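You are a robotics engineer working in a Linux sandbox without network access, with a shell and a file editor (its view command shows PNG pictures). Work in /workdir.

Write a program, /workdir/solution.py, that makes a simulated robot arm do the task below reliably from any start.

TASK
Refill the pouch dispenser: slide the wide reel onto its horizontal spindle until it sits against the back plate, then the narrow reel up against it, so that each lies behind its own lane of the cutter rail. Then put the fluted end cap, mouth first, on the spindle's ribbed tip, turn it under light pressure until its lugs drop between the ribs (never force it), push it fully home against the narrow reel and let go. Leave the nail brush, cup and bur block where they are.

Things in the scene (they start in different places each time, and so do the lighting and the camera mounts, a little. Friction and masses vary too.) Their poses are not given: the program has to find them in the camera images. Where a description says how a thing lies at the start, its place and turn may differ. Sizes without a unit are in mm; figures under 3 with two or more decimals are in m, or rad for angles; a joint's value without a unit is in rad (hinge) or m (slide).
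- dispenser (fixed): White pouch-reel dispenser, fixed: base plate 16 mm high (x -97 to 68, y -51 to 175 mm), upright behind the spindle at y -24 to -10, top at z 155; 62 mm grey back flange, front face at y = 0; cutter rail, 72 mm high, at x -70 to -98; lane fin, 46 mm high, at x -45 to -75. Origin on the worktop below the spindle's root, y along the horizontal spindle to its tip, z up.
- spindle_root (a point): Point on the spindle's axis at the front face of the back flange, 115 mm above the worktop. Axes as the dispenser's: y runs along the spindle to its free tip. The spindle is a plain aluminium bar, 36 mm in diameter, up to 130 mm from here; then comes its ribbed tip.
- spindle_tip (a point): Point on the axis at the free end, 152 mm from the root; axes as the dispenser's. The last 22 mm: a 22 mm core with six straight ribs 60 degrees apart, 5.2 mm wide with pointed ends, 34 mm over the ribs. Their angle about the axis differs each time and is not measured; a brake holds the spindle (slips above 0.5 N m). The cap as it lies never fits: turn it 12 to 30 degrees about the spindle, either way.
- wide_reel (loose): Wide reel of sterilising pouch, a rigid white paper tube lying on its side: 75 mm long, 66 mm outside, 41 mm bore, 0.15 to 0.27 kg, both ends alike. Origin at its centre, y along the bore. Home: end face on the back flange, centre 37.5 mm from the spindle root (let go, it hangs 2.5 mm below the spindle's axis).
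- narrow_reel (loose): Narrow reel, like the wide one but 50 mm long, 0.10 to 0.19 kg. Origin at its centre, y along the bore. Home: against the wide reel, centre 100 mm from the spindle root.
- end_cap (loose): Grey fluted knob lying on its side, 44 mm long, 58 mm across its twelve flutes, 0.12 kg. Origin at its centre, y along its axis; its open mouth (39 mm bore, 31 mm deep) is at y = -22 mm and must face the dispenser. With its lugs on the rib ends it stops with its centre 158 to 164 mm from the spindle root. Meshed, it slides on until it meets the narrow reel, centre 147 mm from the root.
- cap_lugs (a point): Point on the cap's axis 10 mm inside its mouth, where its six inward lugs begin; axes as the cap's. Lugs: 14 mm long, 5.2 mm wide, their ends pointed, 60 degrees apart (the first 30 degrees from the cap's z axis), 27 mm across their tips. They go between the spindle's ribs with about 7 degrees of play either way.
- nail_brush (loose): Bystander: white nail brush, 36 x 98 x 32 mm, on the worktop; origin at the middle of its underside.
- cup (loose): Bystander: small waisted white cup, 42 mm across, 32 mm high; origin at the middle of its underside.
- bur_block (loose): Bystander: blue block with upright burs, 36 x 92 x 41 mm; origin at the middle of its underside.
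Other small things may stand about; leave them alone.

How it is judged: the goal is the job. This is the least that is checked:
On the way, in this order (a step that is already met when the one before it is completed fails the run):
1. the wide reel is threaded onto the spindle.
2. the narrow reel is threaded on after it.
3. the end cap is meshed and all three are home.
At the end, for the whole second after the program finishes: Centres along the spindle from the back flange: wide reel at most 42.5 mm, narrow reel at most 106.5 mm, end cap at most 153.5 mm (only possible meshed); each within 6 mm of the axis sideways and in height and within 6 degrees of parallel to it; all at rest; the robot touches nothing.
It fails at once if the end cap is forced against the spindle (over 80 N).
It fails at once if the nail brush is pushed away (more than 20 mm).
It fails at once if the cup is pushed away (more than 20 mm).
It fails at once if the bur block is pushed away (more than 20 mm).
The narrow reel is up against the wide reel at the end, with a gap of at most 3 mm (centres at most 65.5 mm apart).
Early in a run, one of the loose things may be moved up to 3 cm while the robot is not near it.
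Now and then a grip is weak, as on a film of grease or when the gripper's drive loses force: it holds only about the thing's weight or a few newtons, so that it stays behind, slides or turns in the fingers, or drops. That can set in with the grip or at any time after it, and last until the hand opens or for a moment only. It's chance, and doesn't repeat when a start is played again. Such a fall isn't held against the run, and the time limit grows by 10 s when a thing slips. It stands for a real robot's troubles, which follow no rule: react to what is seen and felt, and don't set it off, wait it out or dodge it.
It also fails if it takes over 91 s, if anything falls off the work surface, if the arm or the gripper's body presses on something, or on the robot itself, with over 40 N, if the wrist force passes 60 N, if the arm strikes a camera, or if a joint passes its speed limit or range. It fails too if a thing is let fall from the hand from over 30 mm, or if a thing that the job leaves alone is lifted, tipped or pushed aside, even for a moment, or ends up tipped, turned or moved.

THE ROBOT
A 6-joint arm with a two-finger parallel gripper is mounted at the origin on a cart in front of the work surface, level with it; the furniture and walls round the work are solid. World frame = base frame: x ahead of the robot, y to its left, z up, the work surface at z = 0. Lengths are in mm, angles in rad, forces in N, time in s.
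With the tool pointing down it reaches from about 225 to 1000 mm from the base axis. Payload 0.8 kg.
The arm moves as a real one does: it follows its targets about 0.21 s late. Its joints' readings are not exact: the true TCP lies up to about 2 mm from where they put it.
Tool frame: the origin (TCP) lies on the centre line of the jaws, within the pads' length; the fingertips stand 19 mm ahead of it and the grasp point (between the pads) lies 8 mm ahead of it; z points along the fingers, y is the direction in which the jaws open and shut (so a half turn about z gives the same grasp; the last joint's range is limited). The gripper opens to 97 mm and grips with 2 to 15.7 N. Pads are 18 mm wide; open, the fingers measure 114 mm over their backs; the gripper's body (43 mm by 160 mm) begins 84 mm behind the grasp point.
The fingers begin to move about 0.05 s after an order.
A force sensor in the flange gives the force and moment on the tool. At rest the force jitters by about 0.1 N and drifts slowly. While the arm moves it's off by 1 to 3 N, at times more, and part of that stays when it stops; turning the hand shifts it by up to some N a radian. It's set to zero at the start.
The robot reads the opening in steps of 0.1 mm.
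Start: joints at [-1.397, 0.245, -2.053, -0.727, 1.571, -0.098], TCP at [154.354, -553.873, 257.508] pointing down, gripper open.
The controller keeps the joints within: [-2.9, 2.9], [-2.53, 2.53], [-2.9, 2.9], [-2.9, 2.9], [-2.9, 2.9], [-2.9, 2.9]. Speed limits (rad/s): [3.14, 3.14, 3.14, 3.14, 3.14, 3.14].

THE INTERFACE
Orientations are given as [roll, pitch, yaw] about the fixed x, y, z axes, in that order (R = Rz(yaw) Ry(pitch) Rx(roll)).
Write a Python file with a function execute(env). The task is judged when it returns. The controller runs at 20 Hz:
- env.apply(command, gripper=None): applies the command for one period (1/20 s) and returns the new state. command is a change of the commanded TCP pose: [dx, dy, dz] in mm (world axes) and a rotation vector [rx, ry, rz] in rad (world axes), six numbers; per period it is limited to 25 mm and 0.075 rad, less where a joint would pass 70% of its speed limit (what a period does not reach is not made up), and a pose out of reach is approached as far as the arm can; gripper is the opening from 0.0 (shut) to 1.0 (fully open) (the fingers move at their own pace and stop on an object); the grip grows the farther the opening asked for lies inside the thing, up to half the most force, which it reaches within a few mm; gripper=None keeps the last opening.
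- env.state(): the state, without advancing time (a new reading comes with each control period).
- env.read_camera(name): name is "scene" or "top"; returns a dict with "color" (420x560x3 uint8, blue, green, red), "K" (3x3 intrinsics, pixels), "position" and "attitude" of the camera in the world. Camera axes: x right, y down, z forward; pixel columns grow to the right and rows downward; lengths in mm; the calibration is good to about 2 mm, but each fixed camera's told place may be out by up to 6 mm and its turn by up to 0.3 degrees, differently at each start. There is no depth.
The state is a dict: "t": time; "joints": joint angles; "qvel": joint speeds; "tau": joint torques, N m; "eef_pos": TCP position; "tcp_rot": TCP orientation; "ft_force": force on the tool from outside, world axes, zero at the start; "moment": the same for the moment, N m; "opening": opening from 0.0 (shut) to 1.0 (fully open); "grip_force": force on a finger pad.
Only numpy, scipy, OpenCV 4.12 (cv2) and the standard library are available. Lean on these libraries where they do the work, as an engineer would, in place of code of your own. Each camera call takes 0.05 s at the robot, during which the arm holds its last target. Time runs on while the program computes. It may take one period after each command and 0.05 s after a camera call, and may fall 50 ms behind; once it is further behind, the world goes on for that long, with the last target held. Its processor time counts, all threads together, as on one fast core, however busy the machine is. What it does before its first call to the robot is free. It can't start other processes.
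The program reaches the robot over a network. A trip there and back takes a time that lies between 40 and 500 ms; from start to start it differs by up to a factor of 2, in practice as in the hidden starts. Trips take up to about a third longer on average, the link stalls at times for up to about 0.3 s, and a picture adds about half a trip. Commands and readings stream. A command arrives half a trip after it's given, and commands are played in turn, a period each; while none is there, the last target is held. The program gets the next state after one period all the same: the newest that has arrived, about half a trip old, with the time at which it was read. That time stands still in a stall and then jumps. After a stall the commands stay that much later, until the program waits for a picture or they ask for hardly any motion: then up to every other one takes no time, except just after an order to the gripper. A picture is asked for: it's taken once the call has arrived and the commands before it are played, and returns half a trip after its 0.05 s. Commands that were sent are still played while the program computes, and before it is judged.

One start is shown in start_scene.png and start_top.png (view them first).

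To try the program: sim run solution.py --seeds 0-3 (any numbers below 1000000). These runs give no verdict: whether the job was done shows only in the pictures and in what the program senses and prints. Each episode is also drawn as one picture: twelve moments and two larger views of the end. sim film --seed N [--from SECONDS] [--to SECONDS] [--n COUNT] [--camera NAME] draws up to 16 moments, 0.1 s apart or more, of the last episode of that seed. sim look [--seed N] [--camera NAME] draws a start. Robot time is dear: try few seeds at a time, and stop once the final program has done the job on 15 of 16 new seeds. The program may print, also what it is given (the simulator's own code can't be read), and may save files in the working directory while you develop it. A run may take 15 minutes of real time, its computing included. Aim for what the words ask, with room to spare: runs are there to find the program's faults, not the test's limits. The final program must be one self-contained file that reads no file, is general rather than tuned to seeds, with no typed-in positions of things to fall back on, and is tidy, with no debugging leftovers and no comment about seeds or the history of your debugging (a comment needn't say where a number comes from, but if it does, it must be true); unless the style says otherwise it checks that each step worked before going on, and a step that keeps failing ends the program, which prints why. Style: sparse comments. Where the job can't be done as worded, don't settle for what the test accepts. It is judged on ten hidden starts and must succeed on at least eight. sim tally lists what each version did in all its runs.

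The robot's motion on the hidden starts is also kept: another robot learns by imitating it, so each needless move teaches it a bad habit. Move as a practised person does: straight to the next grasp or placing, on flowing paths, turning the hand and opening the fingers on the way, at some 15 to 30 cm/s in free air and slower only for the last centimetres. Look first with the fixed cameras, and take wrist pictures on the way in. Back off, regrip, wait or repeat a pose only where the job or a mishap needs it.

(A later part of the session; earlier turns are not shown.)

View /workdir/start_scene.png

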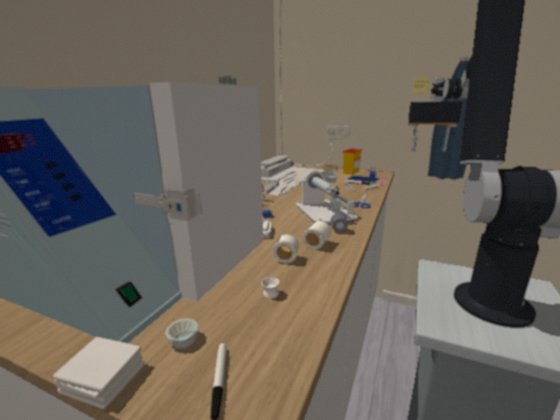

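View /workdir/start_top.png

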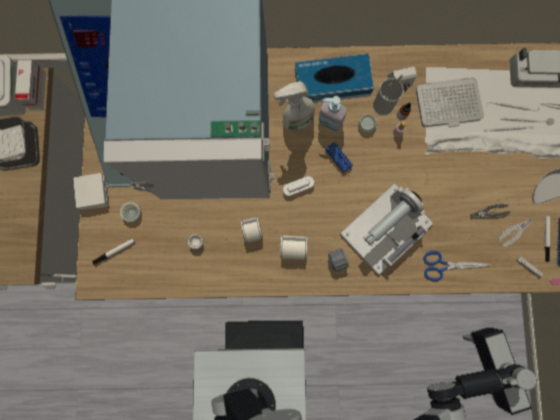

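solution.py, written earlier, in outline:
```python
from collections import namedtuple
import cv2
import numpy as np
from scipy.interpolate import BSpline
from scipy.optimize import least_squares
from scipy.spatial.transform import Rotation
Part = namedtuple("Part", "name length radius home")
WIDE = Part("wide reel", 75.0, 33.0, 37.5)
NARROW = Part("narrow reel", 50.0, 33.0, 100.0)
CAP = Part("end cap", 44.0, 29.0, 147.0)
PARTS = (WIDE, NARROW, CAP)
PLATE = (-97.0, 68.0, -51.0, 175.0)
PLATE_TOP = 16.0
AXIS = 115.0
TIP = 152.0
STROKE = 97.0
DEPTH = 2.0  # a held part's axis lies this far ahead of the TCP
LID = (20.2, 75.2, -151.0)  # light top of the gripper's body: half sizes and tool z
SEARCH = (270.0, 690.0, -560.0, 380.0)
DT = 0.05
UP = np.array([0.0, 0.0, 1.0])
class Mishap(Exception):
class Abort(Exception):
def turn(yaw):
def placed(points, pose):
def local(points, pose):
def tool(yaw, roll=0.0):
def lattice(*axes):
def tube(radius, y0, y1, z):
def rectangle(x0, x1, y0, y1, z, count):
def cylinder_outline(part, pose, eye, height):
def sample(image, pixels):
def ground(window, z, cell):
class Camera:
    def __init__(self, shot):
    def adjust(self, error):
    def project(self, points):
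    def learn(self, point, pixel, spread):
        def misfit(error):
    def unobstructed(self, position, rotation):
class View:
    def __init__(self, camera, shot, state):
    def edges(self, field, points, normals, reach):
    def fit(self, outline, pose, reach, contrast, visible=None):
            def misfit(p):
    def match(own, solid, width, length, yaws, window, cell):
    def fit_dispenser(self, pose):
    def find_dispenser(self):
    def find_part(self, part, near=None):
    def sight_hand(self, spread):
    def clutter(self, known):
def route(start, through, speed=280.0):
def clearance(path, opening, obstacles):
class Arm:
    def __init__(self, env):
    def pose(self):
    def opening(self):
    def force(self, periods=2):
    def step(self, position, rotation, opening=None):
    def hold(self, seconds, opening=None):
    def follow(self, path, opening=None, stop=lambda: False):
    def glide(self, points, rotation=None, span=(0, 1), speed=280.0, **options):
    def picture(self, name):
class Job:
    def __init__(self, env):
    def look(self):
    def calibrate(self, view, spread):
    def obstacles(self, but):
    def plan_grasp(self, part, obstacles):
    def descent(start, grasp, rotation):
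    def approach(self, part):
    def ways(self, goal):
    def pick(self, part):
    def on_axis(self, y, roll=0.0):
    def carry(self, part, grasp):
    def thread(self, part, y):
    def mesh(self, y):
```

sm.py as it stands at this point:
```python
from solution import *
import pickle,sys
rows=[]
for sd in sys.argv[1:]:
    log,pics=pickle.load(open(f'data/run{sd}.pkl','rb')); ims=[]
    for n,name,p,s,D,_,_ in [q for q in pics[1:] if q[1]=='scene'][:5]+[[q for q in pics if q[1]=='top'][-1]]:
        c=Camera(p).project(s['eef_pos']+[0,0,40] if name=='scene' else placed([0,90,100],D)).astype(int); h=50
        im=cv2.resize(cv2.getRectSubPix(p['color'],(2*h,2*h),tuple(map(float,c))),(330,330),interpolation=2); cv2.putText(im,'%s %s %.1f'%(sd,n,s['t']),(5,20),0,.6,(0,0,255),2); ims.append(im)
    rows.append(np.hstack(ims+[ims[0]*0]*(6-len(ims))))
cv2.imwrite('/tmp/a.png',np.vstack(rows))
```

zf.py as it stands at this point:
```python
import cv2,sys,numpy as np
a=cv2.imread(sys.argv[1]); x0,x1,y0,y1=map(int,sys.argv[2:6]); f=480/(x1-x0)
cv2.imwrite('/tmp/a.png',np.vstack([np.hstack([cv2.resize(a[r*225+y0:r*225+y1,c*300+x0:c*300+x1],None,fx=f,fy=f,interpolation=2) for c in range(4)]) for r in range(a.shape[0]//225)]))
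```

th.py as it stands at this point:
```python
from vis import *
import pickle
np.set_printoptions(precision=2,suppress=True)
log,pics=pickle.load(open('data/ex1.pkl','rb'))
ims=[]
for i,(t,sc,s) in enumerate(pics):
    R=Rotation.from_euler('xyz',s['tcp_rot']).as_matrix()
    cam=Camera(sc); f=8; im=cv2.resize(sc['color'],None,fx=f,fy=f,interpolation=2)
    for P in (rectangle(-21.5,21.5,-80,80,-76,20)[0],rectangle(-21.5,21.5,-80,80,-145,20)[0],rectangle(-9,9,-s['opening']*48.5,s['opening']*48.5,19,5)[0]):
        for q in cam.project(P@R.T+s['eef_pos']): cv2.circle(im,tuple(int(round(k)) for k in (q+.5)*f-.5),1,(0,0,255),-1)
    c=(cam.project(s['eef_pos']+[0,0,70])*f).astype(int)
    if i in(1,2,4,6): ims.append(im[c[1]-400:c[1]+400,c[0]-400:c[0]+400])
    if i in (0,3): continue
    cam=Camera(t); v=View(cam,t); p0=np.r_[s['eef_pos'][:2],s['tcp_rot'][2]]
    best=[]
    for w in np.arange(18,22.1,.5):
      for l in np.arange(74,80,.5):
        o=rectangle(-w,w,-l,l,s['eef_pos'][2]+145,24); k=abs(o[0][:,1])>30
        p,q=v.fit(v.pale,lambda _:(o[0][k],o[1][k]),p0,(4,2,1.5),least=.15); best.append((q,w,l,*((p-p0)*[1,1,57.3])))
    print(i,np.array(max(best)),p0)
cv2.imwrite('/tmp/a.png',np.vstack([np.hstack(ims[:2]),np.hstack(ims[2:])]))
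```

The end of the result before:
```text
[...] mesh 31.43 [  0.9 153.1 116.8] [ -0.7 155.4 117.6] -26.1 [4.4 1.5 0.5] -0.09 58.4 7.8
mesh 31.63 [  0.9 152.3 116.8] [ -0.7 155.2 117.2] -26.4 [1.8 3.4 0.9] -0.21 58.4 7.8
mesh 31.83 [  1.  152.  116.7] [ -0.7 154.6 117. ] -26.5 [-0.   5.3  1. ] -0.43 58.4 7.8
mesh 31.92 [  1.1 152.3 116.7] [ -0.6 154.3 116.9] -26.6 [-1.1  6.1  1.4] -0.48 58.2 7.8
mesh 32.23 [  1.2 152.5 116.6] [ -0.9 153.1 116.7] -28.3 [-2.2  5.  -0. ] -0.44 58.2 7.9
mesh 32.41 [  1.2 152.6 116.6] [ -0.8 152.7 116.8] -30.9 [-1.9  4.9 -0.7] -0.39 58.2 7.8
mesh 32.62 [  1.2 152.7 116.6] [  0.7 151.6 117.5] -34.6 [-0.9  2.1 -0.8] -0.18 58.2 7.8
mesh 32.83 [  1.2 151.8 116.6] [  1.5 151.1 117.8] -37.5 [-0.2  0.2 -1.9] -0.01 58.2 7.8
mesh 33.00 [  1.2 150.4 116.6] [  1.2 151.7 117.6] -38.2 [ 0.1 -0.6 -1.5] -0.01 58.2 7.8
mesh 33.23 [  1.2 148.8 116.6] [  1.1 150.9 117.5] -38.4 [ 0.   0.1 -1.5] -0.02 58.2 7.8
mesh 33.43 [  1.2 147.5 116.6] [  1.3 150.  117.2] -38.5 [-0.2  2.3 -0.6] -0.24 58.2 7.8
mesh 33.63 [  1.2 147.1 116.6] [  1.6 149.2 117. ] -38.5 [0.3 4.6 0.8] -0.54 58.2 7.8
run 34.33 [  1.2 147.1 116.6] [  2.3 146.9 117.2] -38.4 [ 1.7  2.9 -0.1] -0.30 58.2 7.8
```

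```bash
cd /workdir; cat > zc.py <<'E'
from solution import *
import pickle,sys
rows=[]
for sd in sys.argv[1:]:
    log,pics=pickle.load(open(f'data/run{sd}.pkl','rb')); ims=[]
    sc=[q for q in pics if q[1]=='scene']
    for n,name,p,s,D,_,_ in sc[-2:]+[pics[-2]]:
        cam=Camera(p); c=cam.project(placed([0,150,115],D)).round(); h=22
        im=cv2.resize(cv2.getRectSubPix(p['color'],(2*h+1,2*h+1),tuple(map(float,c))),(360,360),interpolation=2); 
        im=np.clip((im.astype(float)-30)*1.6,0,255).astype('u1')
        R=Rotation.from_euler('xyz',s['tcp_rot']); a=np.linspace(0,6.28,20)
        for q in cam.project(R.apply(np.c_[a*0-22,11*np.cos(a),2+11*np.sin(a)])+s['eef_pos']): cv2.circle(im,tuple(int(k) for k in (q-c+h+.5)*8),1,(0,0,255),-1)
        cv2.putText(im,'%s %s %.1f'%(sd,n,s['t']),(5,20),0,.6,(0,0,255),2); ims.append(im)
    rows.append(np.vstack(ims))
cv2.imwrite('/tmp/a.png',np.hstack(rows))
E
python3 zc.py 0 2 6 11 14; python3 - <<'E'
import pickle,numpy as np
np.set_printoptions(precision=2,suppress=True,linewidth=200)
log,pics=pickle.load(open('data/ex1.pkl','rb'))
for p,s in log:
    if 5.5<s['t']<7.2: print('%.2f'%s['t'],s['eef_pos']-p,np.degrees(s['tcp_rot']),s['joints'],s['ft_force'])
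# per joint lag
log,pics=pickle.load(open('data/run2.pkl','rb'))
for n,p,s,g,D in log[::8]:
    if 26<s['t']<40: print('%.2f'%s['t'],np.degrees(s['joints']),s['tau'],s['moment'],s['ft_force'])
E
```

View /tmp/a.png

```text
5.58 [ 0.25 -0.52  0.93] [-179.99   -0.14  -55.  ] [-0.29  0.34 -2.58 -1.36  1.57  0.67] [-2.78 -0.08 -0.08]
5.65 [ 0.2  -0.5   0.88] [-180.     -0.13  -55.  ] [-0.29  0.34 -2.58 -1.36  1.57  0.67] [-3.    0.07  0.05]
5.70 [ 0.17 -0.49  0.86] [-180.     -0.13  -55.  ] [-0.29  0.34 -2.58 -1.36  1.57  0.67] [-2.97  0.05 -0.19]
5.75 [ 0.21 -0.5   0.89] [-179.98   -0.15  -55.  ] [-0.29  0.34 -2.58 -1.36  1.57  0.67] [-2.65 -0.16 -0.12]
5.79 [ 0.24 -0.51  0.94] [-179.93   -0.21  -55.  ] [-0.29  0.34 -2.58 -1.36  1.57  0.67] [-2.63 -0.26  0.07]
5.86 [0.77 0.58 1.21] [-179.4    -0.25  -54.94] [-0.29  0.35 -2.59 -1.37  1.58  0.67] [-2.23  0.32 -0.1 ]
5.90 [1.19 1.32 1.42] [-178.69   -0.27  -54.82] [-0.29  0.35 -2.59 -1.39  1.59  0.66] [-2.73 -0.79  0.52]
5.96 [1.61 1.89 1.56] [-177.17   -0.29  -54.75] [-0.3   0.36 -2.6  -1.42  1.61  0.66] [-2.21  0.14  0.29]
5.98 [1.76 2.04 1.57] [-176.33   -0.29  -54.73] [-0.31  0.36 -2.6  -1.44  1.62  0.65] [-2.46  0.91  0.78]
6.05 [1.96 2.26 1.35] [-173.6    -0.25  -54.73] [-0.32  0.38 -2.62 -1.5   1.66  0.63] [-2.92  0.31  0.45]
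6.10 [1.98 2.31 1.01] [-171.19   -0.21  -54.75] [-0.34  0.39 -2.64 -1.55  1.69  0.62] [-2.59  1.1   0.62]
6.14 [1.9  2.29 0.64] [-169.05   -0.16  -54.78] [-0.36  0.41 -2.65 -1.6   1.73  0.61] [-3.16  0.34  1.03]
6.20 [1.67 2.22 0.09] [-166.     -0.08  -54.82] [-0.38  0.44 -2.67 -1.67  1.77  0.59] [-2.68 -0.11  1.14]
6.25 [ 1.35  2.11 -0.39] [-163.5    -0.02  -54.85] [-0.4   0.46 -2.68 -1.73  1.81  0.58] [-3.69 -0.    1.01]
6.30 [ 0.91  1.99 -0.86] [-161.27    0.05  -54.88] [-0.42  0.49 -2.69 -1.78  1.85  0.57] [-3.79 -0.36  1.2 ]
6.34 [ 0.47  1.9  -1.23] [-159.74    0.11  -54.91] [-0.43  0.5  -2.7  -1.82  1.88  0.56] [-3.03  0.04  1.21]
6.38 [ 0.06  1.82 -1.49] [-158.53    0.15  -54.93] [-0.44  0.52 -2.71 -1.85  1.9   0.55] [-2.92 -0.22  1.31]
6.45 [-0.25  1.76 -1.45] [-157.17    0.16  -54.93] [-0.45  0.53 -2.72 -1.88  1.92  0.54] [-3.11  0.36  1.2 ]
6.50 [-0.25  1.75 -1.12] [-156.49    0.12  -54.91] [-0.46  0.54 -2.72 -1.9   1.93  0.54] [-3.57  0.03  1.31]
6.54 [-0.13  1.71 -0.71] [-156.06    0.07  -54.88] [-0.46  0.54 -2.72 -1.9   1.94  0.54] [-3.34 -0.16  1.31]
6.61 [ 0.11  1.42 -0.03] [-155.6    -0.01  -54.88] [-0.46  0.55 -2.72 -1.91  1.94  0.53] [-3.07  0.34  1.09]
6.63 [0.19 1.27 0.2 ] [-155.49   -0.05  -54.88] [-0.46  0.55 -2.72 -1.92  1.94  0.53] [-3.17  0.49  1.42]
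6.71 [0.32 0.8  0.7 ] [-155.25   -0.11  -54.91] [-0.47  0.55 -2.73 -1.92  1.95  0.53] [-2.66  0.81  1.22]
6.74 [0.35 0.6  0.83] [-155.18   -0.13  -54.93] [-0.47  0.55 -2.73 -1.92  1.95  0.53] [-3.04  0.73  1.22]
26.37 [ -42.28   26.33 -130.35  -66.79   89.94   20.08] [-4.7  -5.54  9.01 -0.8   0.31 -0.25] [-0.01 -0.01 -0.02] [-0.35  0.21 -1.81]
26.80 [ -42.63   26.86 -129.09  -66.08   89.97   19.72] [-5.05 -5.61  8.9  -0.74  0.18 -0.22] [ 0.11 -0.05  0.02] [-0.22  0.65  0.11]
27.20 [ -42.75   27.05 -128.66  -65.83   89.98   19.6 ] [-5.4  -5.39  8.95 -0.7   0.05 -0.2 ] [ 0.21 -0.06  0.03] [ 0.17  1.36 -0.12]
27.60 [ -42.83   27.19 -128.36  -65.6    90.     19.5 ] [-6.33 -4.82 10.   -0.94 -0.18 -0.18] [0.69 0.14 0.07] [-1.19  3.85  2.28]
27.99 [ -42.81   27.29 -127.98  -64.88   89.71   19.49] [ 1.37 -5.12 11.13 -1.14 -2.05  0.39] [ 1.68 -0.33  0.14] [ 2.58 10.35  2.6 ]
28.36 [ -41.11   27.3  -126.53  -61.45   84.38   21.51] [ 1.76 -4.33 10.09 -0.86 -1.65  0.32] [ 1.11 -0.46 -0.  ] [2.31 6.34 1.51]
28.80 [ -38.62   27.52 -124.52  -56.3    77.25   24.59] [ 2.01 -4.76  8.79 -0.3  -1.58  0.33] [ 0.8  -0.69 -0.  ] [3.92 4.42 2.05]
29.19 [ -37.18   27.95 -123.11  -52.7    72.97   26.64] [ 1.92 -5.95  9.06 -0.5  -1.52  0.3 ] [ 0.8  -0.66 -0.06] [2.97 3.84 0.8 ]
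29.60 [ -36.91   28.14 -122.71  -51.8    72.07   27.04] [ 1.87 -5.69 10.12 -0.76 -1.53  0.25] [ 0.98 -0.37 -0.25] [1.15 5.99 1.56]
29.98 [ -35.99   28.57 -121.55  -48.98   69.15   28.6 ] [ 1.96 -5.6  10.03 -0.56 -1.64  0.29] [ 0.99 -0.51 -0.23] [2.11 5.23 0.73]
30.39 [ -34.17   29.51 -119.24  -43.01   63.45   32.13] [ 1.69 -6.31  9.11 -0.26 -1.57  0.31] [ 0.8  -0.7  -0.17] [3.49 5.23 0.04]
30.63 [ -33.32   30.08 -118.    -39.69   60.67   34.1 ] [ 1.49 -6.36  8.97 -0.18 -1.59  0.3 ] [ 0.81 -0.7  -0.2 ] [3.11 4.98 0.22]
31.18 [ -32.43   30.83 -116.47  -35.65   57.71   36.44] [ 0.77 -6.03  9.42 -0.29 -1.85  0.3 ] [ 1.07 -0.57 -0.46] [3.24 7.11 1.27]
31.60 [ -32.07   31.22 -115.73  -33.83   56.53   37.43] [-0.15 -6.21  9.65 -0.53 -2.04  0.33] [ 1.28 -0.39 -0.7 ] [3.61 9.59 2.08]
32.00 [ -32.05   31.23 -115.71  -33.76   56.46   37.51] [ 0.26 -7.6   8.8  -0.52 -1.96  0.31] [ 1.21 -0.45 -0.64] [2.98 8.95 1.63]
32.39 [ -32.03   31.23 -115.71  -33.76   56.43   37.57] [ 0.8  -9.56  7.45 -0.66 -1.84  0.3 ] [ 1.1  -0.48 -0.57] [2.52 8.16 0.4 ]
32.80 [ -32.02   31.23 -115.71  -33.75   56.41   37.61] [  1.16 -10.9    6.48  -0.77  -1.77   0.29] [ 1.02 -0.47 -0.51] [2.03 7.37 0.55]
33.18 [ -32.01   31.23 -115.71  -33.75   56.4    37.63] [  1.32 -11.52   6.06  -0.81  -1.74   0.3 ] [ 0.98 -0.45 -0.49] [1.95 7.27 0.34]
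33.60 [ -32.01   31.23 -115.71  -33.75   56.4    37.63] [  1.39 -11.76   5.87  -0.84  -1.72   0.3 ] [ 0.97 -0.45 -0.47] [1.89 7.15 0.25]
33.99 [ -32.01   31.23 -115.71  -33.75   56.39   37.64] [  1.44 -11.97   5.74  -0.86  -1.7    0.29] [ 0.96 -0.45 -0.49] [2.01 6.73 0.05]
34.39 [ -32.01   31.23 -115.71  -33.75   56.39   37.64] [  1.47 -12.03   5.69  -0.87  -1.69   0.3 ] [ 0.96 -0.46 -0.47] [ 1.9   6.79 -0.08]
34.79 [ -32.01   31.23 -115.71  -33.75   56.39   37.64] [  1.43 -11.96   5.73  -0.87  -1.69   0.28] [ 0.95 -0.46 -0.47] [1.84 6.63 0.17]
35.19 [ -32.01   31.23 -115.71  -33.75   56.39   37.64] [  1.35 -11.8    5.83  -0.86  -1.69   0.29] [ 0.96 -0.46 -0.48] [1.96 6.87 0.22]
35.60 [ -32.01   31.23 -115.71  -33.75   56.39   37.64] [  1.32 -11.69   5.91  -0.86  -1.71   0.28] [ 0.96 -0.45 -0.47] [2.01 6.43 0.12]
36.00 [ -32.01   31.23 -115.71  -33.75   56.39   37.64] [  1.21 -11.46   6.06  -0.83  -1.71   0.27] [ 0.96 -0.44 -0.48] [2.14 6.8  0.03]
36.39 [ -32.01   31.23 -115.71  -33.75   56.39   37.64] [  1.11 -11.23   6.23  -0.81  -1.73   0.26] [ 0.95 -0.44 -0.49] [ 2.1   6.84 -0.25]
36.80 [ -32.01   31.23 -115.71  -33.75   56.39   37.64] [  1.01 -11.04   6.35  -0.8   -1.71   0.25] [ 0.96 -0.44 -0.48] [ 1.99  6.6  -0.09]
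37.20 [ -32.01   31.23 -115.71  -33.75   56.39   37.64] [  0.9  -10.75   6.56  -0.78  -1.73   0.24] [ 0.96 -0.44 -0.46] [ 1.92  6.71 -0.13]
37.59 [ -32.01   31.23 -115.71  -33.75   56.39   37.64] [  0.81 -10.54   6.68  -0.76  -1.73   0.22] [ 0.96 -0.46 -0.47] [ 2.03  6.6  -0.06]
38.00 [ -32.01   31.23 -115.71  -33.75   56.39   37.64] [  0.69 -10.29   6.87  -0.75  -1.75   0.2 ] [ 0.96 -0.47 -0.47] [ 1.85  6.8  -0.09]
38.75 [ -32.02   31.23 -115.71  -33.76   55.97   37.71] [  3.75 -12.07   5.01  -0.84  -0.62   0.22] [ 0.17 -0.4   0.04] [ 0.78  1.01 -1.94]
39.17 [ -31.05   29.44 -117.7   -33.2    56.37   38.56] [  4.26 -36.05   0.73  -0.79   0.05   0.23] [ 0.14 -0.29  0.01] [-0.05 -0.15 -1.4 ]
39.58 [ -33.19   20.93 -127.7   -47.28   70.98   30.96] [ -6.35 -25.61   1.43  -2.35   0.22  -0.23] [ 0.08 -0.16 -0.01] [-0.73 -0.19 -1.02]
39.98 [ -38.43   15.62 -135.54  -59.94   87.58   23.8 ] [ -3.77 -19.71   2.89  -2.24   0.3   -0.23] [ 0.01 -0.01  0.02] [ 0.2  -0.29 -0.28]
```

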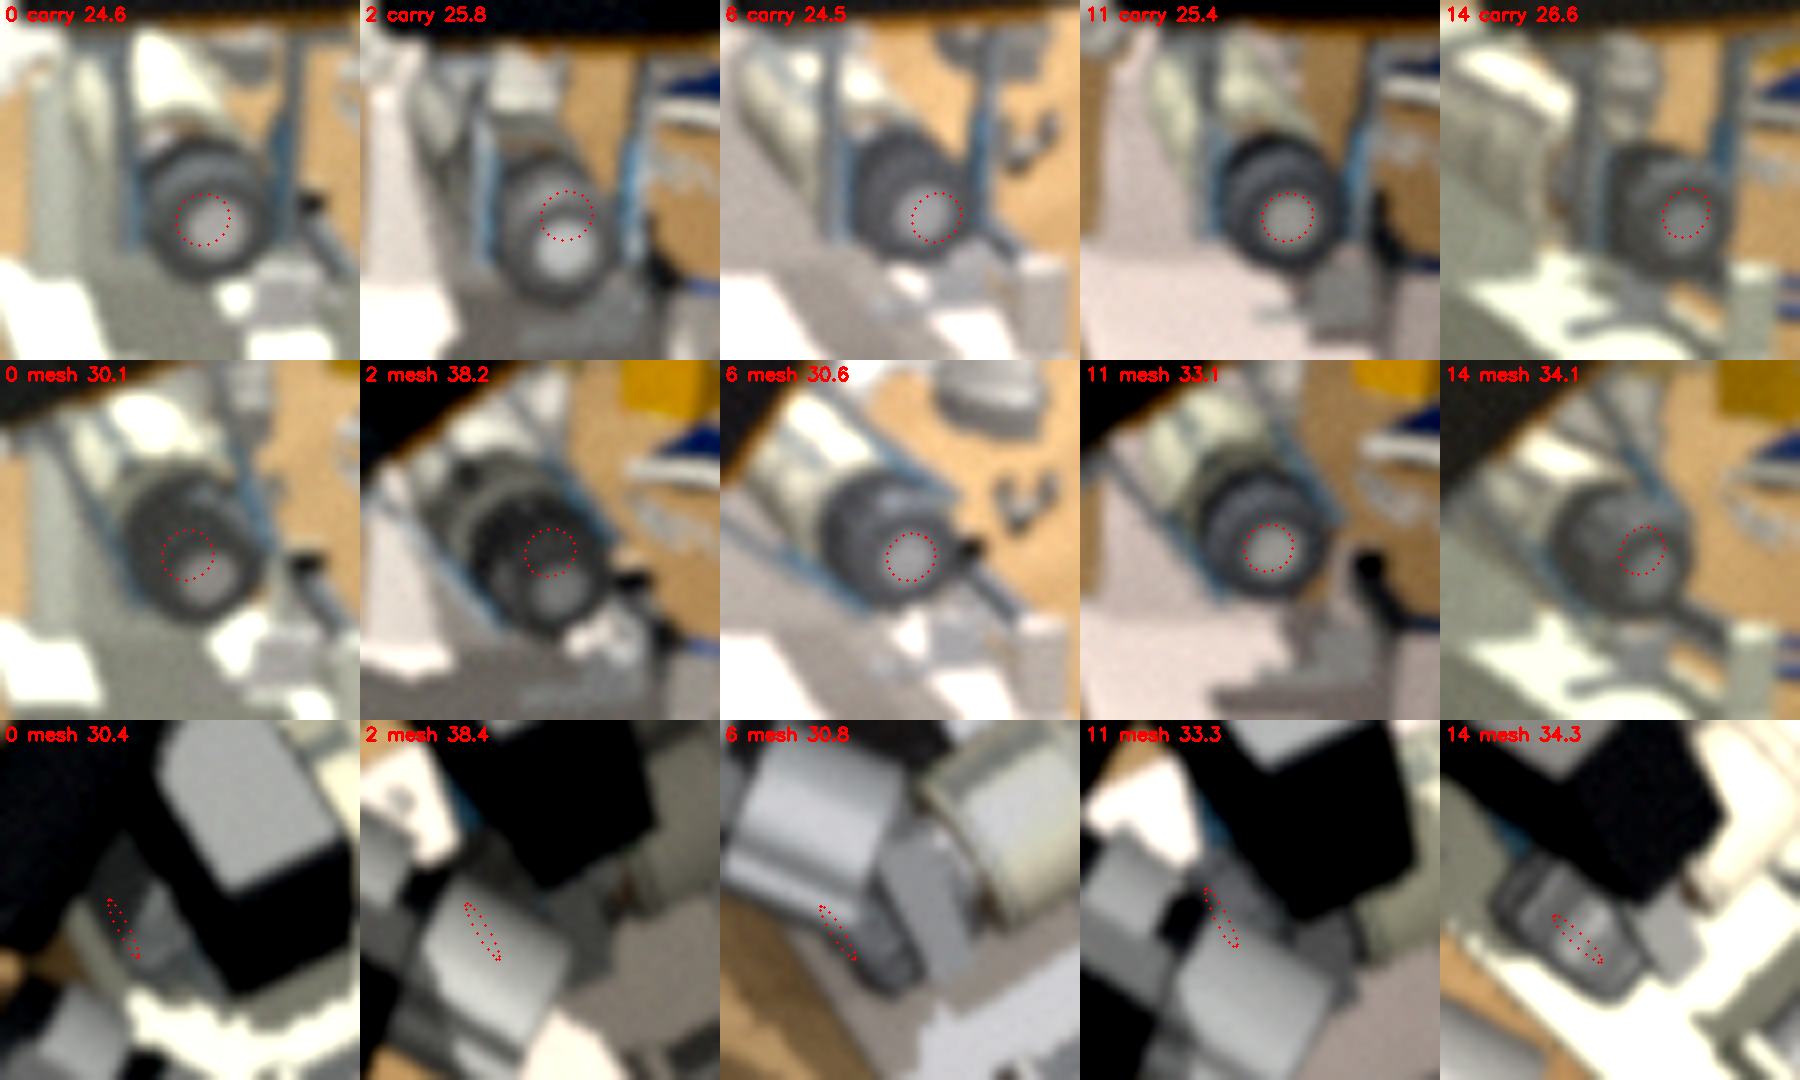

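```bash
cd /workdir; cat > ex2.py <<'E'
import sys; sys.path.insert(0,'/workdir')
from solution import *
import pickle
def execute(env):
    a=Arm(env); D=np.array([530,-420,.6]); log=[]
    def at(y,r): return placed([0,y,215],D),tool(D[2],r)
    a.glide([at(185,0)[0]],at(0,0)[1]); a.hold(.5)
    for rate in (-18,-7,7,18):
        y=175;r=0; a.glide([at(y,0)[0]],at(0,0)[1]); a.hold(.3)
        for i in range(20):
            y-=.4; a.step(*at(y,r)); log.append((rate,y,r,a.state))
        for i in range(int(20/abs(rate)/DT)+14):
            if abs(r)<np.radians(20): r+=np.radians(rate)*DT
            a.step(*at(y,r)); log.append((rate,y,r,a.state))
        for i in range(20):
            y-=.3; a.step(*at(y,r)); log.append((rate,y,r,a.state))
    pickle.dump(log,open('data/ex2.pkl','wb'))
E
sim run ex2.py --seeds 2; python3 - <<'E'
from solution import *
import pickle
np.set_printoptions(precision=1,suppress=True,linewidth=200)
D=np.array([530,-420,.6])
for rate,y,r,s in pickle.load(open('data/ex2.pkl','rb'))[::3]:
    print(rate,'%.2f %.1f %.1f %.1f'%(s['t'],y,np.degrees(r),np.degrees(s['tcp_rot'][0])%360-180),local(s['eef_pos'],D)-[0,y,215],np.degrees(s['qvel']),s['tau'],s['ft_force']@turn(.6))
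E
```

```text
seed 2: ran (25.69 s)
  peaks (forces smoothed over 0.04 s; joint_speed as a share of its limit): {'wrist_N': 0.55, 'joint_speed': 0.25}
seed 2 drawn, picture: /workdir/pics/film_25_2.png
1 run
-18 2.75 174.6 0.0 0.0 [1.7 2.1 1.1] [ 0.   1.8  2.   1.2 -0.  -1. ] [-3.1 -3.  10.3 -0.7 -0.3 -0.2] [1.1 0.3 0.1]
-18 2.91 173.4 0.0 0.0 [1.8 2.3 0.8] [-0.6  0.3  0.5  0.4 -0.  -0.4] [-5.  -2.  10.7 -0.7 -0.3 -0.2] [ 0.3  0.6 -0.4]
-18 3.05 172.2 0.0 -0.0 [1.  2.5 0.9] [-0.9  0.5  0.8  0.4  0.  -0.3] [-4.7 -1.7 10.7 -0.7 -0.3 -0.2] [ 0.1 -0.1  0. ]
-18 3.21 171.0 0.0 -0.0 [0.2 2.3 0.9] [-0.7  0.7  1.   0.4  0.  -0.3] [-4.6 -1.9 10.7 -0.6 -0.3 -0.2] [ 0.2 -0.2 -0.1]
-18 3.36 169.8 0.0 -0.0 [-0.1  2.2  0.8] [-0.4  0.7  1.   0.3  0.  -0.3] [-4.6 -1.9 10.7 -0.6 -0.3 -0.2] [ 0.7 -0.2  0.5]
-18 3.49 168.6 0.0 -0.0 [-0.2  2.3  0.8] [-0.3  0.7  1.   0.3  0.  -0.3] [-4.6 -2.  10.7 -0.6 -0.3 -0.2] [ 0.3 -0.2  0.2]
-18 3.66 167.4 0.0 -0.0 [-0.2  2.2  0.8] [-0.3  0.7  0.9  0.3  0.  -0.3] [-4.6 -2.  10.7 -0.6 -0.3 -0.2] [ 0.4 -0.1  0.2]
-18 3.81 167.0 -1.8 -0.0 [-0.2  1.4  0.8] [-0.2  0.7  1.   0.4  0.  -0.3] [-4.7 -2.1 10.7 -0.6 -0.3 -0.2] [0.4 0.6 0.6]
-18 3.96 167.0 -4.5 -0.2 [-0.7  0.2  0.7] [-0.   0.7  1.7  2.7 -5.1 -0. ] [-0.1 -2.1 11.  -0.6 -0.3 -0.1] [0.5 0.4 0.3]
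-18 4.11 167.0 -7.2 -1.8 [-3.2 -1.4  0.7] [  4.6   0.8   3.4   6.6 -13.1   5.5] [ 6.1 -2.1 10.9 -0.6 -0.3  0.2] [0.5 0.  0.4]
-18 4.26 167.0 -9.9 -4.1 [-2.3 -1.2  0.7] [  7.    1.1   3.8   8.5 -15.9   6.5] [ 5.2 -2.1 10.9 -0.6 -0.4  0.2] [ 1.1 -0.4  0.1]
-18 4.41 167.0 -12.6 -6.7 [-1.1 -0.8  0.7] [  6.9   1.3   4.    9.1 -16.6   6.9] [ 5.  -2.2 10.9 -0.6 -0.4  0.2] [0.9 0.1 0.2]
-18 4.56 167.0 -15.3 -9.4 [-0.4 -0.5  0.7] [  6.3   1.6   4.1   9.8 -16.5   7.2] [ 5.  -2.3 11.  -0.6 -0.4  0.2] [1.  0.2 0.2]
-18 4.71 167.0 -18.0 -12.1 [-0.2 -0.4  0.6] [  6.    1.9   4.2  10.2 -16.4   7.4] [ 5.  -2.4 11.  -0.6 -0.5  0.2] [ 0.4 -0.6  0.3]
-18 4.73 167.0 -20.7 -12.5 [-0.2 -0.4  0.6] [  6.    1.8   4.2  10.2 -16.3   7.4] [ 5.  -2.4 11.  -0.5 -0.5  0.2] [ 1.3 -0.4  0.4]
-18 5.00 167.0 -20.7 -16.8 [ 0.1 -0.4  0.7] [ 3.3  1.3  2.5  6.  -9.2  4.4] [ 4.3 -3.4 10.7 -0.6 -0.5  0.2] [ 0.7  0.4 -1.4]
-18 5.16 167.0 -20.7 -18.7 [-0.3 -0.3  0.7] [  4.1   1.7   3.3   8.4 -11.3   5.7] [ 4.9 -2.6 11.1 -0.6 -0.5  0.2] [ 0.2  0.  -0.3]
-18 5.31 167.0 -20.7 -20.1 [-0.  -0.5  0.7] [ 1.7  0.7  1.3  3.5 -4.7  2.5] [ 4.3 -3.7 10.8 -0.6 -0.5  0.2] [ 0.7  0.6 -0.8]
-18 5.46 167.0 -20.7 -20.5 [-0.1 -0.4  0.7] [ 0.4  0.1  0.3  1.  -1.3  0.7] [ 4.5 -3.3 10.9 -0.6 -0.5  0.2] [ 0.5  0.5 -0.5]
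-18 5.60 166.4 -20.7 -20.7 [-0.2  0.2  0.8] [ 0.   0.   0.1  0.2 -0.4  0.1] [ 4.6 -3.2 10.9 -0.6 -0.5  0.2] [ 0.4  0.6 -0.4]
-18 5.76 165.5 -20.7 -20.7 [-0.3  1.   0.8] [-0.   0.2  0.3  0.1 -0.1  0.1] [ 4.5 -3.  11.  -0.5 -0.5  0.2] [ 0.4  0.5 -0.1]
-18 5.91 164.6 -20.7 -20.7 [-0.1  1.4  0.8] [-0.   0.5  0.6  0.1 -0.   0. ] [ 3.7 -3.1 11.  -0.6 -0.5  0.2] [0.5 0.5 0. ]
-18 6.05 163.7 -20.7 -20.7 [0.2 1.6 0.8] [-0.   0.5  0.7  0.1 -0.1  0. ] [ 2.6 -3.2 11.  -0.6 -0.5  0.1] [ 0.1  1.  -0. ]
-18 6.18 162.8 -20.7 -20.7 [0.5 1.9 0.8] [ 0.   0.5  0.7  0.1 -0.1  0. ] [ 1.2 -3.2 11.  -0.5 -0.5 -0.1] [ 0.7  0.8 -0.4]
-18 6.36 161.9 -20.7 -20.7 [0.8 1.9 0.8] [-0.   0.5  0.7  0.  -0.1 -0.6] [-1.1 -3.2 11.  -0.6 -0.5 -0.2] [ 0.5 -0.1 -0.9]
-18 6.50 161.0 -20.7 -20.7 [1.1 2.  0.8] [-0.   0.5  0.8  0.   0.  -0.5] [-3.5 -3.3 11.  -0.6 -0.5 -0.2] [-0.1  0.1 -1. ]
-7 7.61 173.8 0.0 -0.4 [ 0.  -0.9 -0.1] [-0.7 -1.6 -1.8 -1.7  2.7 -1. ] [ -4.5 -21.7   3.5  -2.3   0.3  -0.2] [ 0.5 -0.3  0.6]
-7 7.75 172.6 0.0 -0.1 [0.  1.  0.5] [-0.4 -0.4 -0.2 -0.3  0.8 -0.4] [ -4.7 -21.4   3.5  -2.3   0.3  -0.2] [ 0.2 -0.1 -0.8]
-7 7.88 171.4 0.0 -0.0 [-0.1  2.1  0.6] [-0.3  0.  -0.   0.1  0.3 -0.3] [ -4.7 -20.3   4.3  -2.3   0.3  -0.2] [-0.  -0.2 -0.6]
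-7 8.05 170.2 0.0 -0.0 [-0.5  3.1  0.7] [-0.3 -0.   0.  -0.1  0.1 -0.2] [ -4.6 -15.6   6.8  -2.    0.3  -0.2] [ 0.5 -0.1 -0.2]
-7 8.20 169.0 0.0 -0.0 [-0.8  4.2  0.7] [-0.3  0.   0.  -0.1  0.  -0.3] [-4.7 -9.3 10.2 -1.6  0.3 -0.2] [ 0.5 -0.   0. ]
-7 8.34 167.8 0.0 0.0 [-0.7  4.1  1.6] [-0.3  0.   2.3 -0.  -0.  -0.2] [-4.7 -1.2 10.9 -1.   0.3 -0.2] [ 0.4  0.2 -0.1]
-7 8.51 167.0 -0.4 0.0 [-0.3  2.1  2.3] [-0.2  1.8  1.5  1.  -0.  -0.3] [-4.6 -1.8 10.6 -0.7  0.3 -0.2] [ 0.4 -0.2 -0.4]
-7 8.66 167.0 -1.4 0.0 [-0.3  0.8  1.3] [-0.   1.3  1.3  0.9  0.   0. ] [-4.3 -2.4 10.8 -0.6  0.2 -0.2] [ 0.4 -0.1 -0.2]
-7 8.80 167.0 -2.5 -0.3 [-0.9 -0.3  0.9] [-0.   0.7  1.5  2.4 -5.  -0. ] [ 1.5 -2.4 10.8 -0.6 -0.3  0.1] [ 0.5 -0.6  0.2]
-7 8.96 167.0 -3.5 -1.3 [-2.7 -1.4  0.8] [ 2.4  0.4  1.5  3.1 -6.4  2.6] [ 5.3 -2.3 10.7 -0.6 -0.3  0.2] [ 0.6  0.4 -0.5]
-7 9.11 167.0 -4.5 -2.3 [-1.8 -1.1  0.8] [ 3.4  0.4  1.5  3.4 -6.7  2.7] [ 4.9 -2.2 10.8 -0.6 -0.3  0.2] [ 0.4  0.5 -0. ]
-7 9.25 167.0 -5.6 -3.3 [-0.9 -0.7  0.8] [ 3.1  0.4  1.6  3.5 -6.7  2.7] [ 4.8 -2.3 10.8 -0.6 -0.4  0.2] [ 0.6 -0.  -0.6]
-7 9.40 167.0 -6.6 -4.3 [-0.4 -0.5  0.8] [ 2.7  0.4  1.6  3.6 -6.6  2.7] [ 4.8 -2.3 10.8 -0.6 -0.4  0.2] [0.4 0.4 0.1]
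-7 9.55 167.0 -7.7 -5.4 [-0.2 -0.4  0.8] [ 2.5  0.5  1.6  3.6 -6.6  2.7] [ 4.8 -2.4 10.8 -0.6 -0.4  0.2] [ 0.   0.1 -0.1]
-7 9.62 167.0 -8.8 -5.9 [-0.2 -0.4  0.8] [ 2.5  0.5  1.6  3.4 -6.6  2.7] [ 4.8 -2.4 10.8 -0.6 -0.4  0.2] [ 0.   0.3 -0. ]
-7 9.86 167.0 -9.8 -7.5 [-0.1 -0.4  0.8] [ 1.8  0.4  1.2  2.7 -5.   2. ] [ 4.6 -2.6 10.8 -0.6 -0.4  0.2] [ 0.6  0.2 -0.4]
-7 10.00 167.0 -10.9 -8.3 [-0.2 -0.4  0.8] [ 2.1  0.5  1.3  3.3 -5.7  2.4] [ 4.8 -2.4 10.9 -0.6 -0.4  0.2] [ 0.2  0.2 -0.1]
-7 10.16 167.0 -11.9 -9.3 [-0.2 -0.4  0.8] [ 2.3  0.6  1.6  3.6 -6.3  2.6] [ 4.8 -2.5 10.9 -0.6 -0.4  0.2] [ 0.6  0.1 -0.7]
-7 10.30 167.0 -13.0 -10.3 [-0.2 -0.4  0.8] [ 2.4  0.6  1.6  3.9 -6.3  2.8] [ 4.8 -2.5 10.9 -0.6 -0.4  0.2] [ 0.6 -0.4 -0.8]
-7 10.46 167.0 -14.0 -11.4 [-0.2 -0.4  0.8] [ 2.3  0.6  1.7  3.9 -6.4  2.8] [ 4.8 -2.6 10.9 -0.6 -0.4  0.2] [ 0.4 -0.  -0.4]
-7 10.60 167.0 -15.1 -12.3 [-0.2 -0.4  0.8] [ 2.3  0.7  1.6  3.8 -6.4  2.8] [ 4.8 -2.6 10.9 -0.6 -0.4  0.2] [ 0.2  0.1 -0.4]
-7 10.76 167.0 -16.1 -13.5 [-0.2 -0.4  0.8] [ 2.3  0.8  1.6  4.  -6.4  2.9] [ 4.8 -2.7 10.9 -0.6 -0.5  0.2] [ 1.   0.1 -0.7]
-7 10.91 167.0 -17.2 -14.5 [-0.2 -0.4  0.8] [ 2.3  0.9  1.7  4.1 -6.3  2.9] [ 4.8 -2.7 11.  -0.6 -0.5  0.2] [ 0.3 -0.5 -0.5]
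-7 11.06 167.0 -18.2 -15.6 [-0.2 -0.4  0.8] [ 2.3  0.8  1.7  4.2 -6.3  3. ] [ 4.8 -2.8 11.  -0.6 -0.5  0.2] [ 0.4 -0.3 -0.5]
-7 11.21 167.0 -19.3 -16.6 [-0.2 -0.4  0.8] [ 2.2  0.9  1.7  4.2 -6.2  3. ] [ 4.8 -2.8 11.  -0.6 -0.5  0.2] [ 0.5 -0.2  0.1]
-7 11.36 167.0 -20.3 -17.7 [-0.2 -0.4  0.8] [ 2.2  0.9  1.7  4.5 -6.2  3.1] [ 4.8 -2.9 11.  -0.6 -0.5  0.2] [ 0.1 -0.1 -0.5]
-7 11.51 167.0 -20.3 -18.7 [-0.2 -0.4  0.8] [ 2.1  1.   1.7  4.3 -6.1  3.1] [ 4.8 -2.9 11.  -0.5 -0.5  0.2] [ 0.4 -0.1 -0.5]
-7 11.66 167.0 -20.3 -19.7 [-0.1 -0.4  0.8] [ 1.6  0.8  1.3  3.1 -4.3  2.2] [ 4.4 -3.4 10.8 -0.6 -0.5  0.2] [ 0.6  0.2 -0.6]
-7 11.81 167.0 -20.3 -20.1 [-0.1 -0.4  0.8] [ 0.5  0.1  0.4  1.  -1.4  0.7] [ 4.5 -3.3 10.9 -0.6 -0.5  0.2] [ 0.9 -0.5 -0.3]
-7 11.95 167.0 -20.3 -20.3 [-0.2 -0.4  0.8] [ 0.1  0.   0.1  0.4 -0.4  0.3] [ 4.6 -3.2 10.9 -0.6 -0.5  0.2] [ 0.9 -0.3  0. ]
-7 12.11 166.4 -20.3 -20.3 [-0.2  0.2  0.8] [ 0.   0.  -0.   0.  -0.1  0.1] [ 4.6 -3.2 10.9 -0.6 -0.5  0.2] [ 1.  -0.2 -0.5]
-7 12.26 165.5 -20.3 -20.3 [-0.2  1.   0.8] [-0.   0.1  0.2  0.  -0.   0. ] [ 4.5 -3.  11.  -0.6 -0.5  0.2] [ 0.8 -0.5 -0.3]
-7 12.41 164.6 -20.3 -20.3 [-0.   1.5  0.8] [-0.   0.5  0.6  0.   0.  -0. ] [ 3.7 -3.  11.  -0.6 -0.5  0.2] [ 0.8 -0.  -0.4]
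-7 12.56 163.7 -20.3 -20.3 [0.2 1.7 0.8] [ 0.   0.5  0.7  0.1 -0.   0. ] [ 2.5 -3.1 11.  -0.6 -0.5  0. ] [ 0.7 -0.1 -0.4]
-7 12.70 162.8 -20.3 -20.3 [0.5 1.9 0.8] [-0.   0.5  0.7  0.1 -0.  -0. ] [ 1.  -3.2 11.  -0.6 -0.5 -0.1] [ 0.2 -0.6 -0. ]
-7 12.85 161.9 -20.3 -20.3 [0.8 2.  0.8] [-0.   0.5  0.7  0.  -0.  -0.6] [-1.  -3.2 11.  -0.6 -0.5 -0.2] [0.2 0.4 0.1]
-7 13.00 161.0 -20.3 -20.3 [1.1 2.1 0.8] [-0.   0.5  0.7  0.   0.  -0.4] [-3.5 -3.2 11.  -0.6 -0.5 -0.2] [ 0.4 -0.1 -0.5]
7 14.11 173.8 0.0 -0.4 [-0.  -1.  -0.2] [-0.8 -1.8 -2.  -1.9  3.1 -1.1] [ -4.4 -21.8   3.6  -2.3   0.3  -0.2] [ 0.9 -0.4 -0. ]
7 14.26 172.6 0.0 -0.1 [0.  1.  0.5] [-0.3 -0.4 -0.2 -0.5  0.8 -0.4] [ -4.7 -21.4   3.5  -2.3   0.3  -0.2] [ 0.8 -0.2 -0.2]
7 14.41 171.4 0.0 -0.0 [-0.1  2.1  0.6] [-0.3 -0.  -0.   0.   0.2 -0.3] [ -4.6 -20.1   4.4  -2.3   0.3  -0.2] [ 0.9 -0.2  0. ]
7 14.56 170.2 0.0 -0.0 [-0.4  3.1  0.7] [-0.3 -0.   0.  -0.1  0.  -0.2] [ -4.7 -15.9   6.7  -2.1   0.3  -0.2] [ 0.8 -0.  -0.3]
7 14.70 169.0 0.0 -0.0 [-0.8  4.2  0.6] [-0.2  0.  -0.1  0.   0.  -0.3] [-4.7 -9.9  9.8 -1.7  0.3 -0.2] [ 0.9 -0.  -0. ]
7 14.86 167.8 0.0 0.0 [-0.7  4.   1.7] [-0.3  0.   2.3  0.1 -0.  -0.3] [-4.7 -0.9 10.9 -1.   0.3 -0.2] [ 0.4  0.5 -0.1]
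7 15.01 167.0 0.4 0.0 [-0.3  2.2  2.4] [-0.3  1.8  1.6  1.  -0.1 -0.2] [-4.7 -1.7 10.6 -0.7  0.3 -0.2] [0.3 0.6 0.2]
7 15.16 167.0 1.4 0.0 [-0.3  0.8  1.4] [-0.4  1.3  1.1  0.2  0.7 -0.5] [-4.8 -2.5 10.6 -0.7  0.3 -0.2] [0.  1.1 0.1]
7 15.31 167.0 2.5 0.4 [-0.2  0.2  0.7] [-1.7  0.3 -0.   0.1  4.5 -1.7] [-5.  -2.6  9.9 -2.1  0.3 -0.2] [0.6 0.5 0.2]
7 15.45 167.0 3.5 1.2 [ 0.1 -1.2  1.6] [-2.4 -0.   0.  -3.2  6.  -2.3] [-4.9 -2.7  7.1 -2.3  0.3 -0.2] [0.3 0.2 0.9]
7 15.60 167.0 4.5 2.3 [ 0.6 -3.2  3. ] [-2.5 -0.  -0.1 -3.6  6.6 -2.3] [-4.8 -3.8  2.6 -2.4  0.3 -0.2] [-0.1  0.6  0.3]
7 15.75 167.0 5.6 3.3 [ 0.3 -2.3  1.9] [-2.5 -0.  -2.8 -3.1  6.7 -2.4] [-4.8 -5.   3.4 -2.4  0.3 -0.2] [-0.   0.8  0.1]
7 15.91 167.0 6.6 4.3 [-0.1 -1.1  0.8] [-2.6  0.  -2.  -2.9  6.9 -2.4] [-4.8 -6.6  3.4 -2.4  0.4 -0.2] [0.9 0.8 0.5]
7 16.05 167.0 7.7 5.3 [-0.1 -0.7  0.4] [-2.5 -0.  -1.6 -3.   6.9 -2.4] [-4.8 -8.1  3.3 -2.4  0.4 -0.2] [0.1 0.4 0.9]
7 16.20 167.0 8.8 6.4 [-0.2 -0.5  0.2] [-2.6 -0.  -1.6 -2.9  6.9 -2.4] [-4.8 -9.5  3.3 -2.4  0.4 -0.2] [ 0.5 -0.1  0.4]
7 16.35 167.0 9.8 7.4 [-0.2 -0.5  0.2] [-2.5 -0.  -1.5 -2.8  6.9 -2.4] [ -4.8 -10.7   3.2  -2.4   0.4  -0.2] [ 0.8 -0.3  0.5]
7 16.51 167.0 10.9 8.5 [-0.2 -0.4  0.3] [-2.6 -0.  -1.4 -2.9  6.9 -2.3] [ -4.8 -11.6   3.2  -2.4   0.4  -0.2] [ 0.5 -0.4  0.3]
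7 16.64 167.0 11.9 9.5 [-0.2 -0.4  0.4] [-2.6 -0.1 -1.4 -2.7  6.9 -2.4] [ -4.8 -11.8   3.2  -2.4   0.4  -0.2] [0.1 0.  0.1]
7 16.78 167.0 13.0 10.5 [-0.2 -0.4  0.6] [-2.6  0.1 -1.4 -2.6  7.  -2.3] [ -4.8 -11.5   3.2  -2.4   0.4  -0.2] [-0.6 -0.3 -0.1]
7 16.96 167.0 14.0 11.7 [-0.2 -0.4  0.9] [-2.4  0.  -1.3 -2.4  6.3 -2.1] [ -4.6 -10.1   3.2  -2.4   0.4  -0.2] [0.1 0.  0.3]
7 17.08 167.0 15.1 12.3 [-0.3 -0.4  1.1] [-1.4 -0.  -0.7 -1.5  4.  -1.3] [-4.7 -9.1  3.2 -2.4  0.5 -0.2] [0.4 0.5 0. ]
7 17.19 167.0 16.1 12.8 [-0.2 -0.5  1.3] [-1.8  0.  -1.  -2.   5.3 -1.7] [-4.9 -7.5  3.1 -2.4  0.4 -0.2] [-0.3  0.2 -0.1]
7 17.41 167.0 17.2 14.1 [-0.2 -0.5  1.8] [-2.5 -0.  -1.3 -2.3  6.7 -2.2] [-4.8 -2.4  3.1 -2.4  0.5 -0.2] [ 0.1  0.6 -0.1]
7 17.56 167.0 18.2 15.2 [-0.2 -0.5  2. ] [-2.6  1.  -1.4 -2.4  6.9 -2.2] [-4.8 -1.3  3.  -2.4  0.5 -0.2] [ 0.3 -0.   0.3]
7 17.71 167.0 19.3 16.2 [-0.2 -0.4  1.2] [-2.6  0.8 -1.4 -2.2  7.  -2.3] [-4.8 -2.   3.  -2.4  0.5 -0.2] [-0.1 -0.6  0.1]
7 17.86 167.0 20.3 17.2 [-0.2 -0.4  0.9] [-2.6  0.6 -1.3 -2.3  7.  -2.3] [-4.8 -1.9  3.  -2.4  0.5 -0.2] [-0.4  0.5  0.7]
7 18.01 167.0 20.3 18.3 [-0.2 -0.4  0.8] [-2.5  0.6 -1.3 -2.3  7.  -2.2] [-4.8 -1.9  2.9 -2.4  0.5 -0.2] [-0.1 -0.   0.6]
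7 18.16 167.0 20.3 19.3 [-0.2 -0.4  0.8] [-2.4  0.6 -1.3 -2.1  6.6 -2.1] [-4.6 -1.9  3.  -2.4  0.5 -0.2] [ 0.5 -0.3  0.7]
7 18.30 167.0 20.3 20.0 [-0.3 -0.4  0.7] [-1.   0.2 -0.5 -0.9  2.8 -0.9] [-4.4 -2.1  3.  -2.4  0.5 -0.2] [0.4 0.5 1.1]
7 18.43 167.0 20.3 20.2 [-0.3 -0.4  0.7] [-0.3  0.  -0.1 -0.3  0.9 -0.3] [-4.6 -2.   2.9 -2.3  0.5 -0.2] [0.3 0.5 1.2]
7 18.61 166.4 20.3 20.3 [-0.2  0.2  0.8] [-0.  -0.  -0.1 -0.   0.2 -0. ] [-4.6 -1.9  2.9 -2.4  0.5 -0.2] [0.  0.6 0.7]
7 18.75 165.5 20.3 20.3 [-0.2  1.1  0.8] [-0.1  0.1  0.   0.   0.1 -0.1] [-4.7 -1.7  3.2 -2.3  0.5 -0.2] [0.1 0.4 0.7]
7 18.90 164.6 20.3 20.3 [-0.3  1.9  0.4] [-0.1  0.4 -0.   0.1  0.  -0.1] [-4.6 -1.8  4.6 -2.1  0.5 -0.2] [0.3 0.7 0.6]
7 18.97 163.7 20.3 20.3 [-0.3  2.8  0.1] [-0.1  0.5 -0.   0.1  0.  -0.1] [-4.7 -1.8  5.5 -1.9  0.5 -0.2] [0.6 1.  0.6]
7 19.21 162.8 20.3 20.3 [-0.6  3.7 -0.9] [-0.1  0.3  0.  -0.1 -0.1 -0. ] [-4.6 -2.1 10.  -0.9  0.5 -0.2] [0.2 0.9 0.6]
7 19.34 161.9 20.3 20.3 [-0.5  3.8 -0.6] [-0.   0.3  1.7  0.8 -0.  -0.1] [-4.7 -1.9 10.3 -0.7  0.5 -0.2] [0.1 0.2 0.5]
7 19.50 161.0 20.3 20.3 [-0.3  2.8  0.3] [-0.1  0.5  1.3  0.4  0.  -0.1] [-4.7 -1.9 10.1 -0.7  0.5 -0.2] [ 0.5  0.1 -0. ]
18 20.61 173.8 0.0 0.8 [-2.3 -0.4 -3.4] [ 3.7 -1.7  0.9  3.  -7.9  3.2] [  4.2 -22.8  10.6  -0.7  -0.3   0.2] [ 0.9  0.4 -0.1]
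18 20.76 172.6 0.0 0.2 [-1.4  1.1 -1.2] [ 1.3 -1.1  0.8  1.1 -2.2  0.8] [  4.4 -21.4  10.6  -0.6  -0.3   0.2] [0.4 0.4 0.1]
18 20.90 171.4 0.0 0.0 [-0.8  1.7  0. ] [ 0.5  0.   0.9  0.6 -0.6  0.1] [  4.5 -21.6  10.7  -0.7  -0.3   0.2] [-0.4 -0.1  0. ]
18 21.06 170.2 0.0 0.0 [-0.4  1.9  0.9] [-0.  -0.   1.   0.3 -0.2 -0. ] [  4.6 -18.7  10.7  -0.7  -0.3   0.2] [ 1.   0.9 -0.3]
18 21.20 169.0 0.0 0.0 [-0.1  2.1  1.8] [ 0.  -0.   0.9  0.4 -0.1  0. ] [  4.  -14.1  10.7  -0.7  -0.3   0.1] [-0.2  0.7 -0.2]
18 21.34 167.8 0.0 0.1 [0.2 2.2 2.6] [ 0.   0.   0.9  0.2 -0.1 -0. ] [ 3.  -7.5 10.7 -0.6 -0.3 -0. ] [ 0.4  0.5 -0.2]
18 21.49 167.0 0.9 0.1 [0.5 1.9 3.5] [0.  0.7 1.  0.1 0.  0. ] [ 1.5 -0.1 10.7 -0.6 -0.3 -0.2] [ 0.3 -0.  -0. ]
18 21.66 167.0 3.6 0.0 [0.8 0.8 2.3] [ 0.   1.6  0.5 -0.  -0.  -1.5] [-3.  -2.5 10.4 -0.9  0.1 -0.2] [0.2 0.  0.5]
18 21.81 167.0 6.3 1.2 [ 2.1 -0.4  2.1] [-4.9  0.3  0.1 -6.6 12.6 -4.6] [-5.8 -2.7  5.9 -2.4  0.3 -0.2] [ 0.2 -0.3 -0.5]
18 21.95 167.0 9.0 3.4 [ 2.  -3.2  3.7] [-6.9  0.  -4.3 -7.2 16.2 -5.8] [-5.2 -2.8  2.5 -2.3  0.4 -0.2] [ 0.3 -0.8  0.2]
18 22.11 167.0 11.7 6.1 [ 0.5 -1.6  1.7] [-6.9 -0.  -4.7 -7.4 17.4 -6. ] [-5.  -2.8  3.4 -2.4  0.4 -0.2] [0.4 0.  0.7]
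18 22.26 167.0 14.4 8.8 [ 0.  -1.3  1.5] [-6.7  0.  -3.5 -7.  17.7 -6. ] [-5.1 -1.2  3.1 -2.4  0.4 -0.2] [-0.  -0.4  0.4]
18 22.40 167.0 17.1 11.3 [-0.  -1.4  1.8] [-6.4  0.8 -3.5 -6.7 17.3 -5.7] [-5.1 -1.5  3.  -2.4  0.5 -0.2] [-0.2 -0.7  0.8]
18 22.54 167.0 19.8 13.7 [-0.1 -1.3  1.5] [-6.4  0.9 -3.4 -6.3 17.7 -5.8] [-5.1 -1.8  3.  -2.4  0.5 -0.2] [-0.3 -0.5  0.2]
18 22.69 167.0 20.7 16.4 [-0.1 -1.3  1.5] [-6.5  1.1 -3.4 -6.3 18.  -5.8] [-5.1 -1.6  3.  -2.4  0.5 -0.2] [ 0.2 -0.   0.2]
18 22.86 167.0 20.7 19.1 [-0.3 -1.2  1.3] [-4.6  1.1 -2.7 -4.1 12.2 -3.9] [-4.  -2.3  3.1 -2.4  0.5 -0.2] [-0.1  0.5  0.3]
18 23.01 167.0 20.7 20.2 [-0.4 -0.8  0.9] [-1.3  0.3 -0.9 -1.5  4.  -1.2] [-4.3 -2.2  3.1 -2.4  0.5 -0.2] [-0.2  0.5  0.7]
18 23.15 167.0 20.7 20.6 [-0.2 -0.6  0.9] [-0.3  0.  -0.3 -0.5  1.2 -0.4] [-4.6 -2.   3.  -2.4  0.5 -0.2] [-0.5  0.1  1.3]
18 23.30 166.7 20.7 20.7 [-0.1 -0.2  0.9] [-0.   0.1 -0.1 -0.1  0.3 -0.1] [-4.6 -1.9  2.9 -2.4  0.5 -0.2] [-0.2  0.3  1.1]
18 23.46 165.8 20.7 20.7 [-0.1  0.7  0.8] [-0.   0.1 -0.  -0.1  0.1  0. ] [-4.7 -1.8  3.  -2.4  0.5 -0.2] [-0.4  0.3  1.1]
18 23.61 164.9 20.7 20.7 [-0.2  1.6  0.6] [-0.1  0.4 -0.   0.   0.  -0.1] [-4.7 -1.8  4.  -2.2  0.5 -0.2] [-0.1  0.4  1. ]
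18 23.74 164.0 20.7 20.7 [-0.3  2.5  0.1] [-0.2  0.5  0.  -0.1 -0.  -0.1] [-4.6 -1.9  5.8 -1.8  0.5 -0.2] [-0.2  0.4  1. ]
18 23.91 163.1 20.7 20.7 [-0.5  3.4 -0.7] [-0.1  0.5  0.   0.   0.  -0.1] [-4.6 -1.9  9.  -1.1  0.5 -0.2] [-0.3  0.3  1.5]
18 24.05 162.2 20.7 20.7 [-0.6  3.7 -0.9] [-0.1  0.5  1.8  1.3 -0.  -0.1] [-4.7 -2.  10.5 -0.7  0.5 -0.2] [-0.1  0.1  1. ]
18 24.21 161.3 20.7 20.7 [-0.4  2.3  0.1] [-0.1  0.5  1.6  0.5  0.  -0.1] [-4.7 -2.  10.1 -0.7  0.5 -0.2] [ 0.3 -0.   0.9]
```

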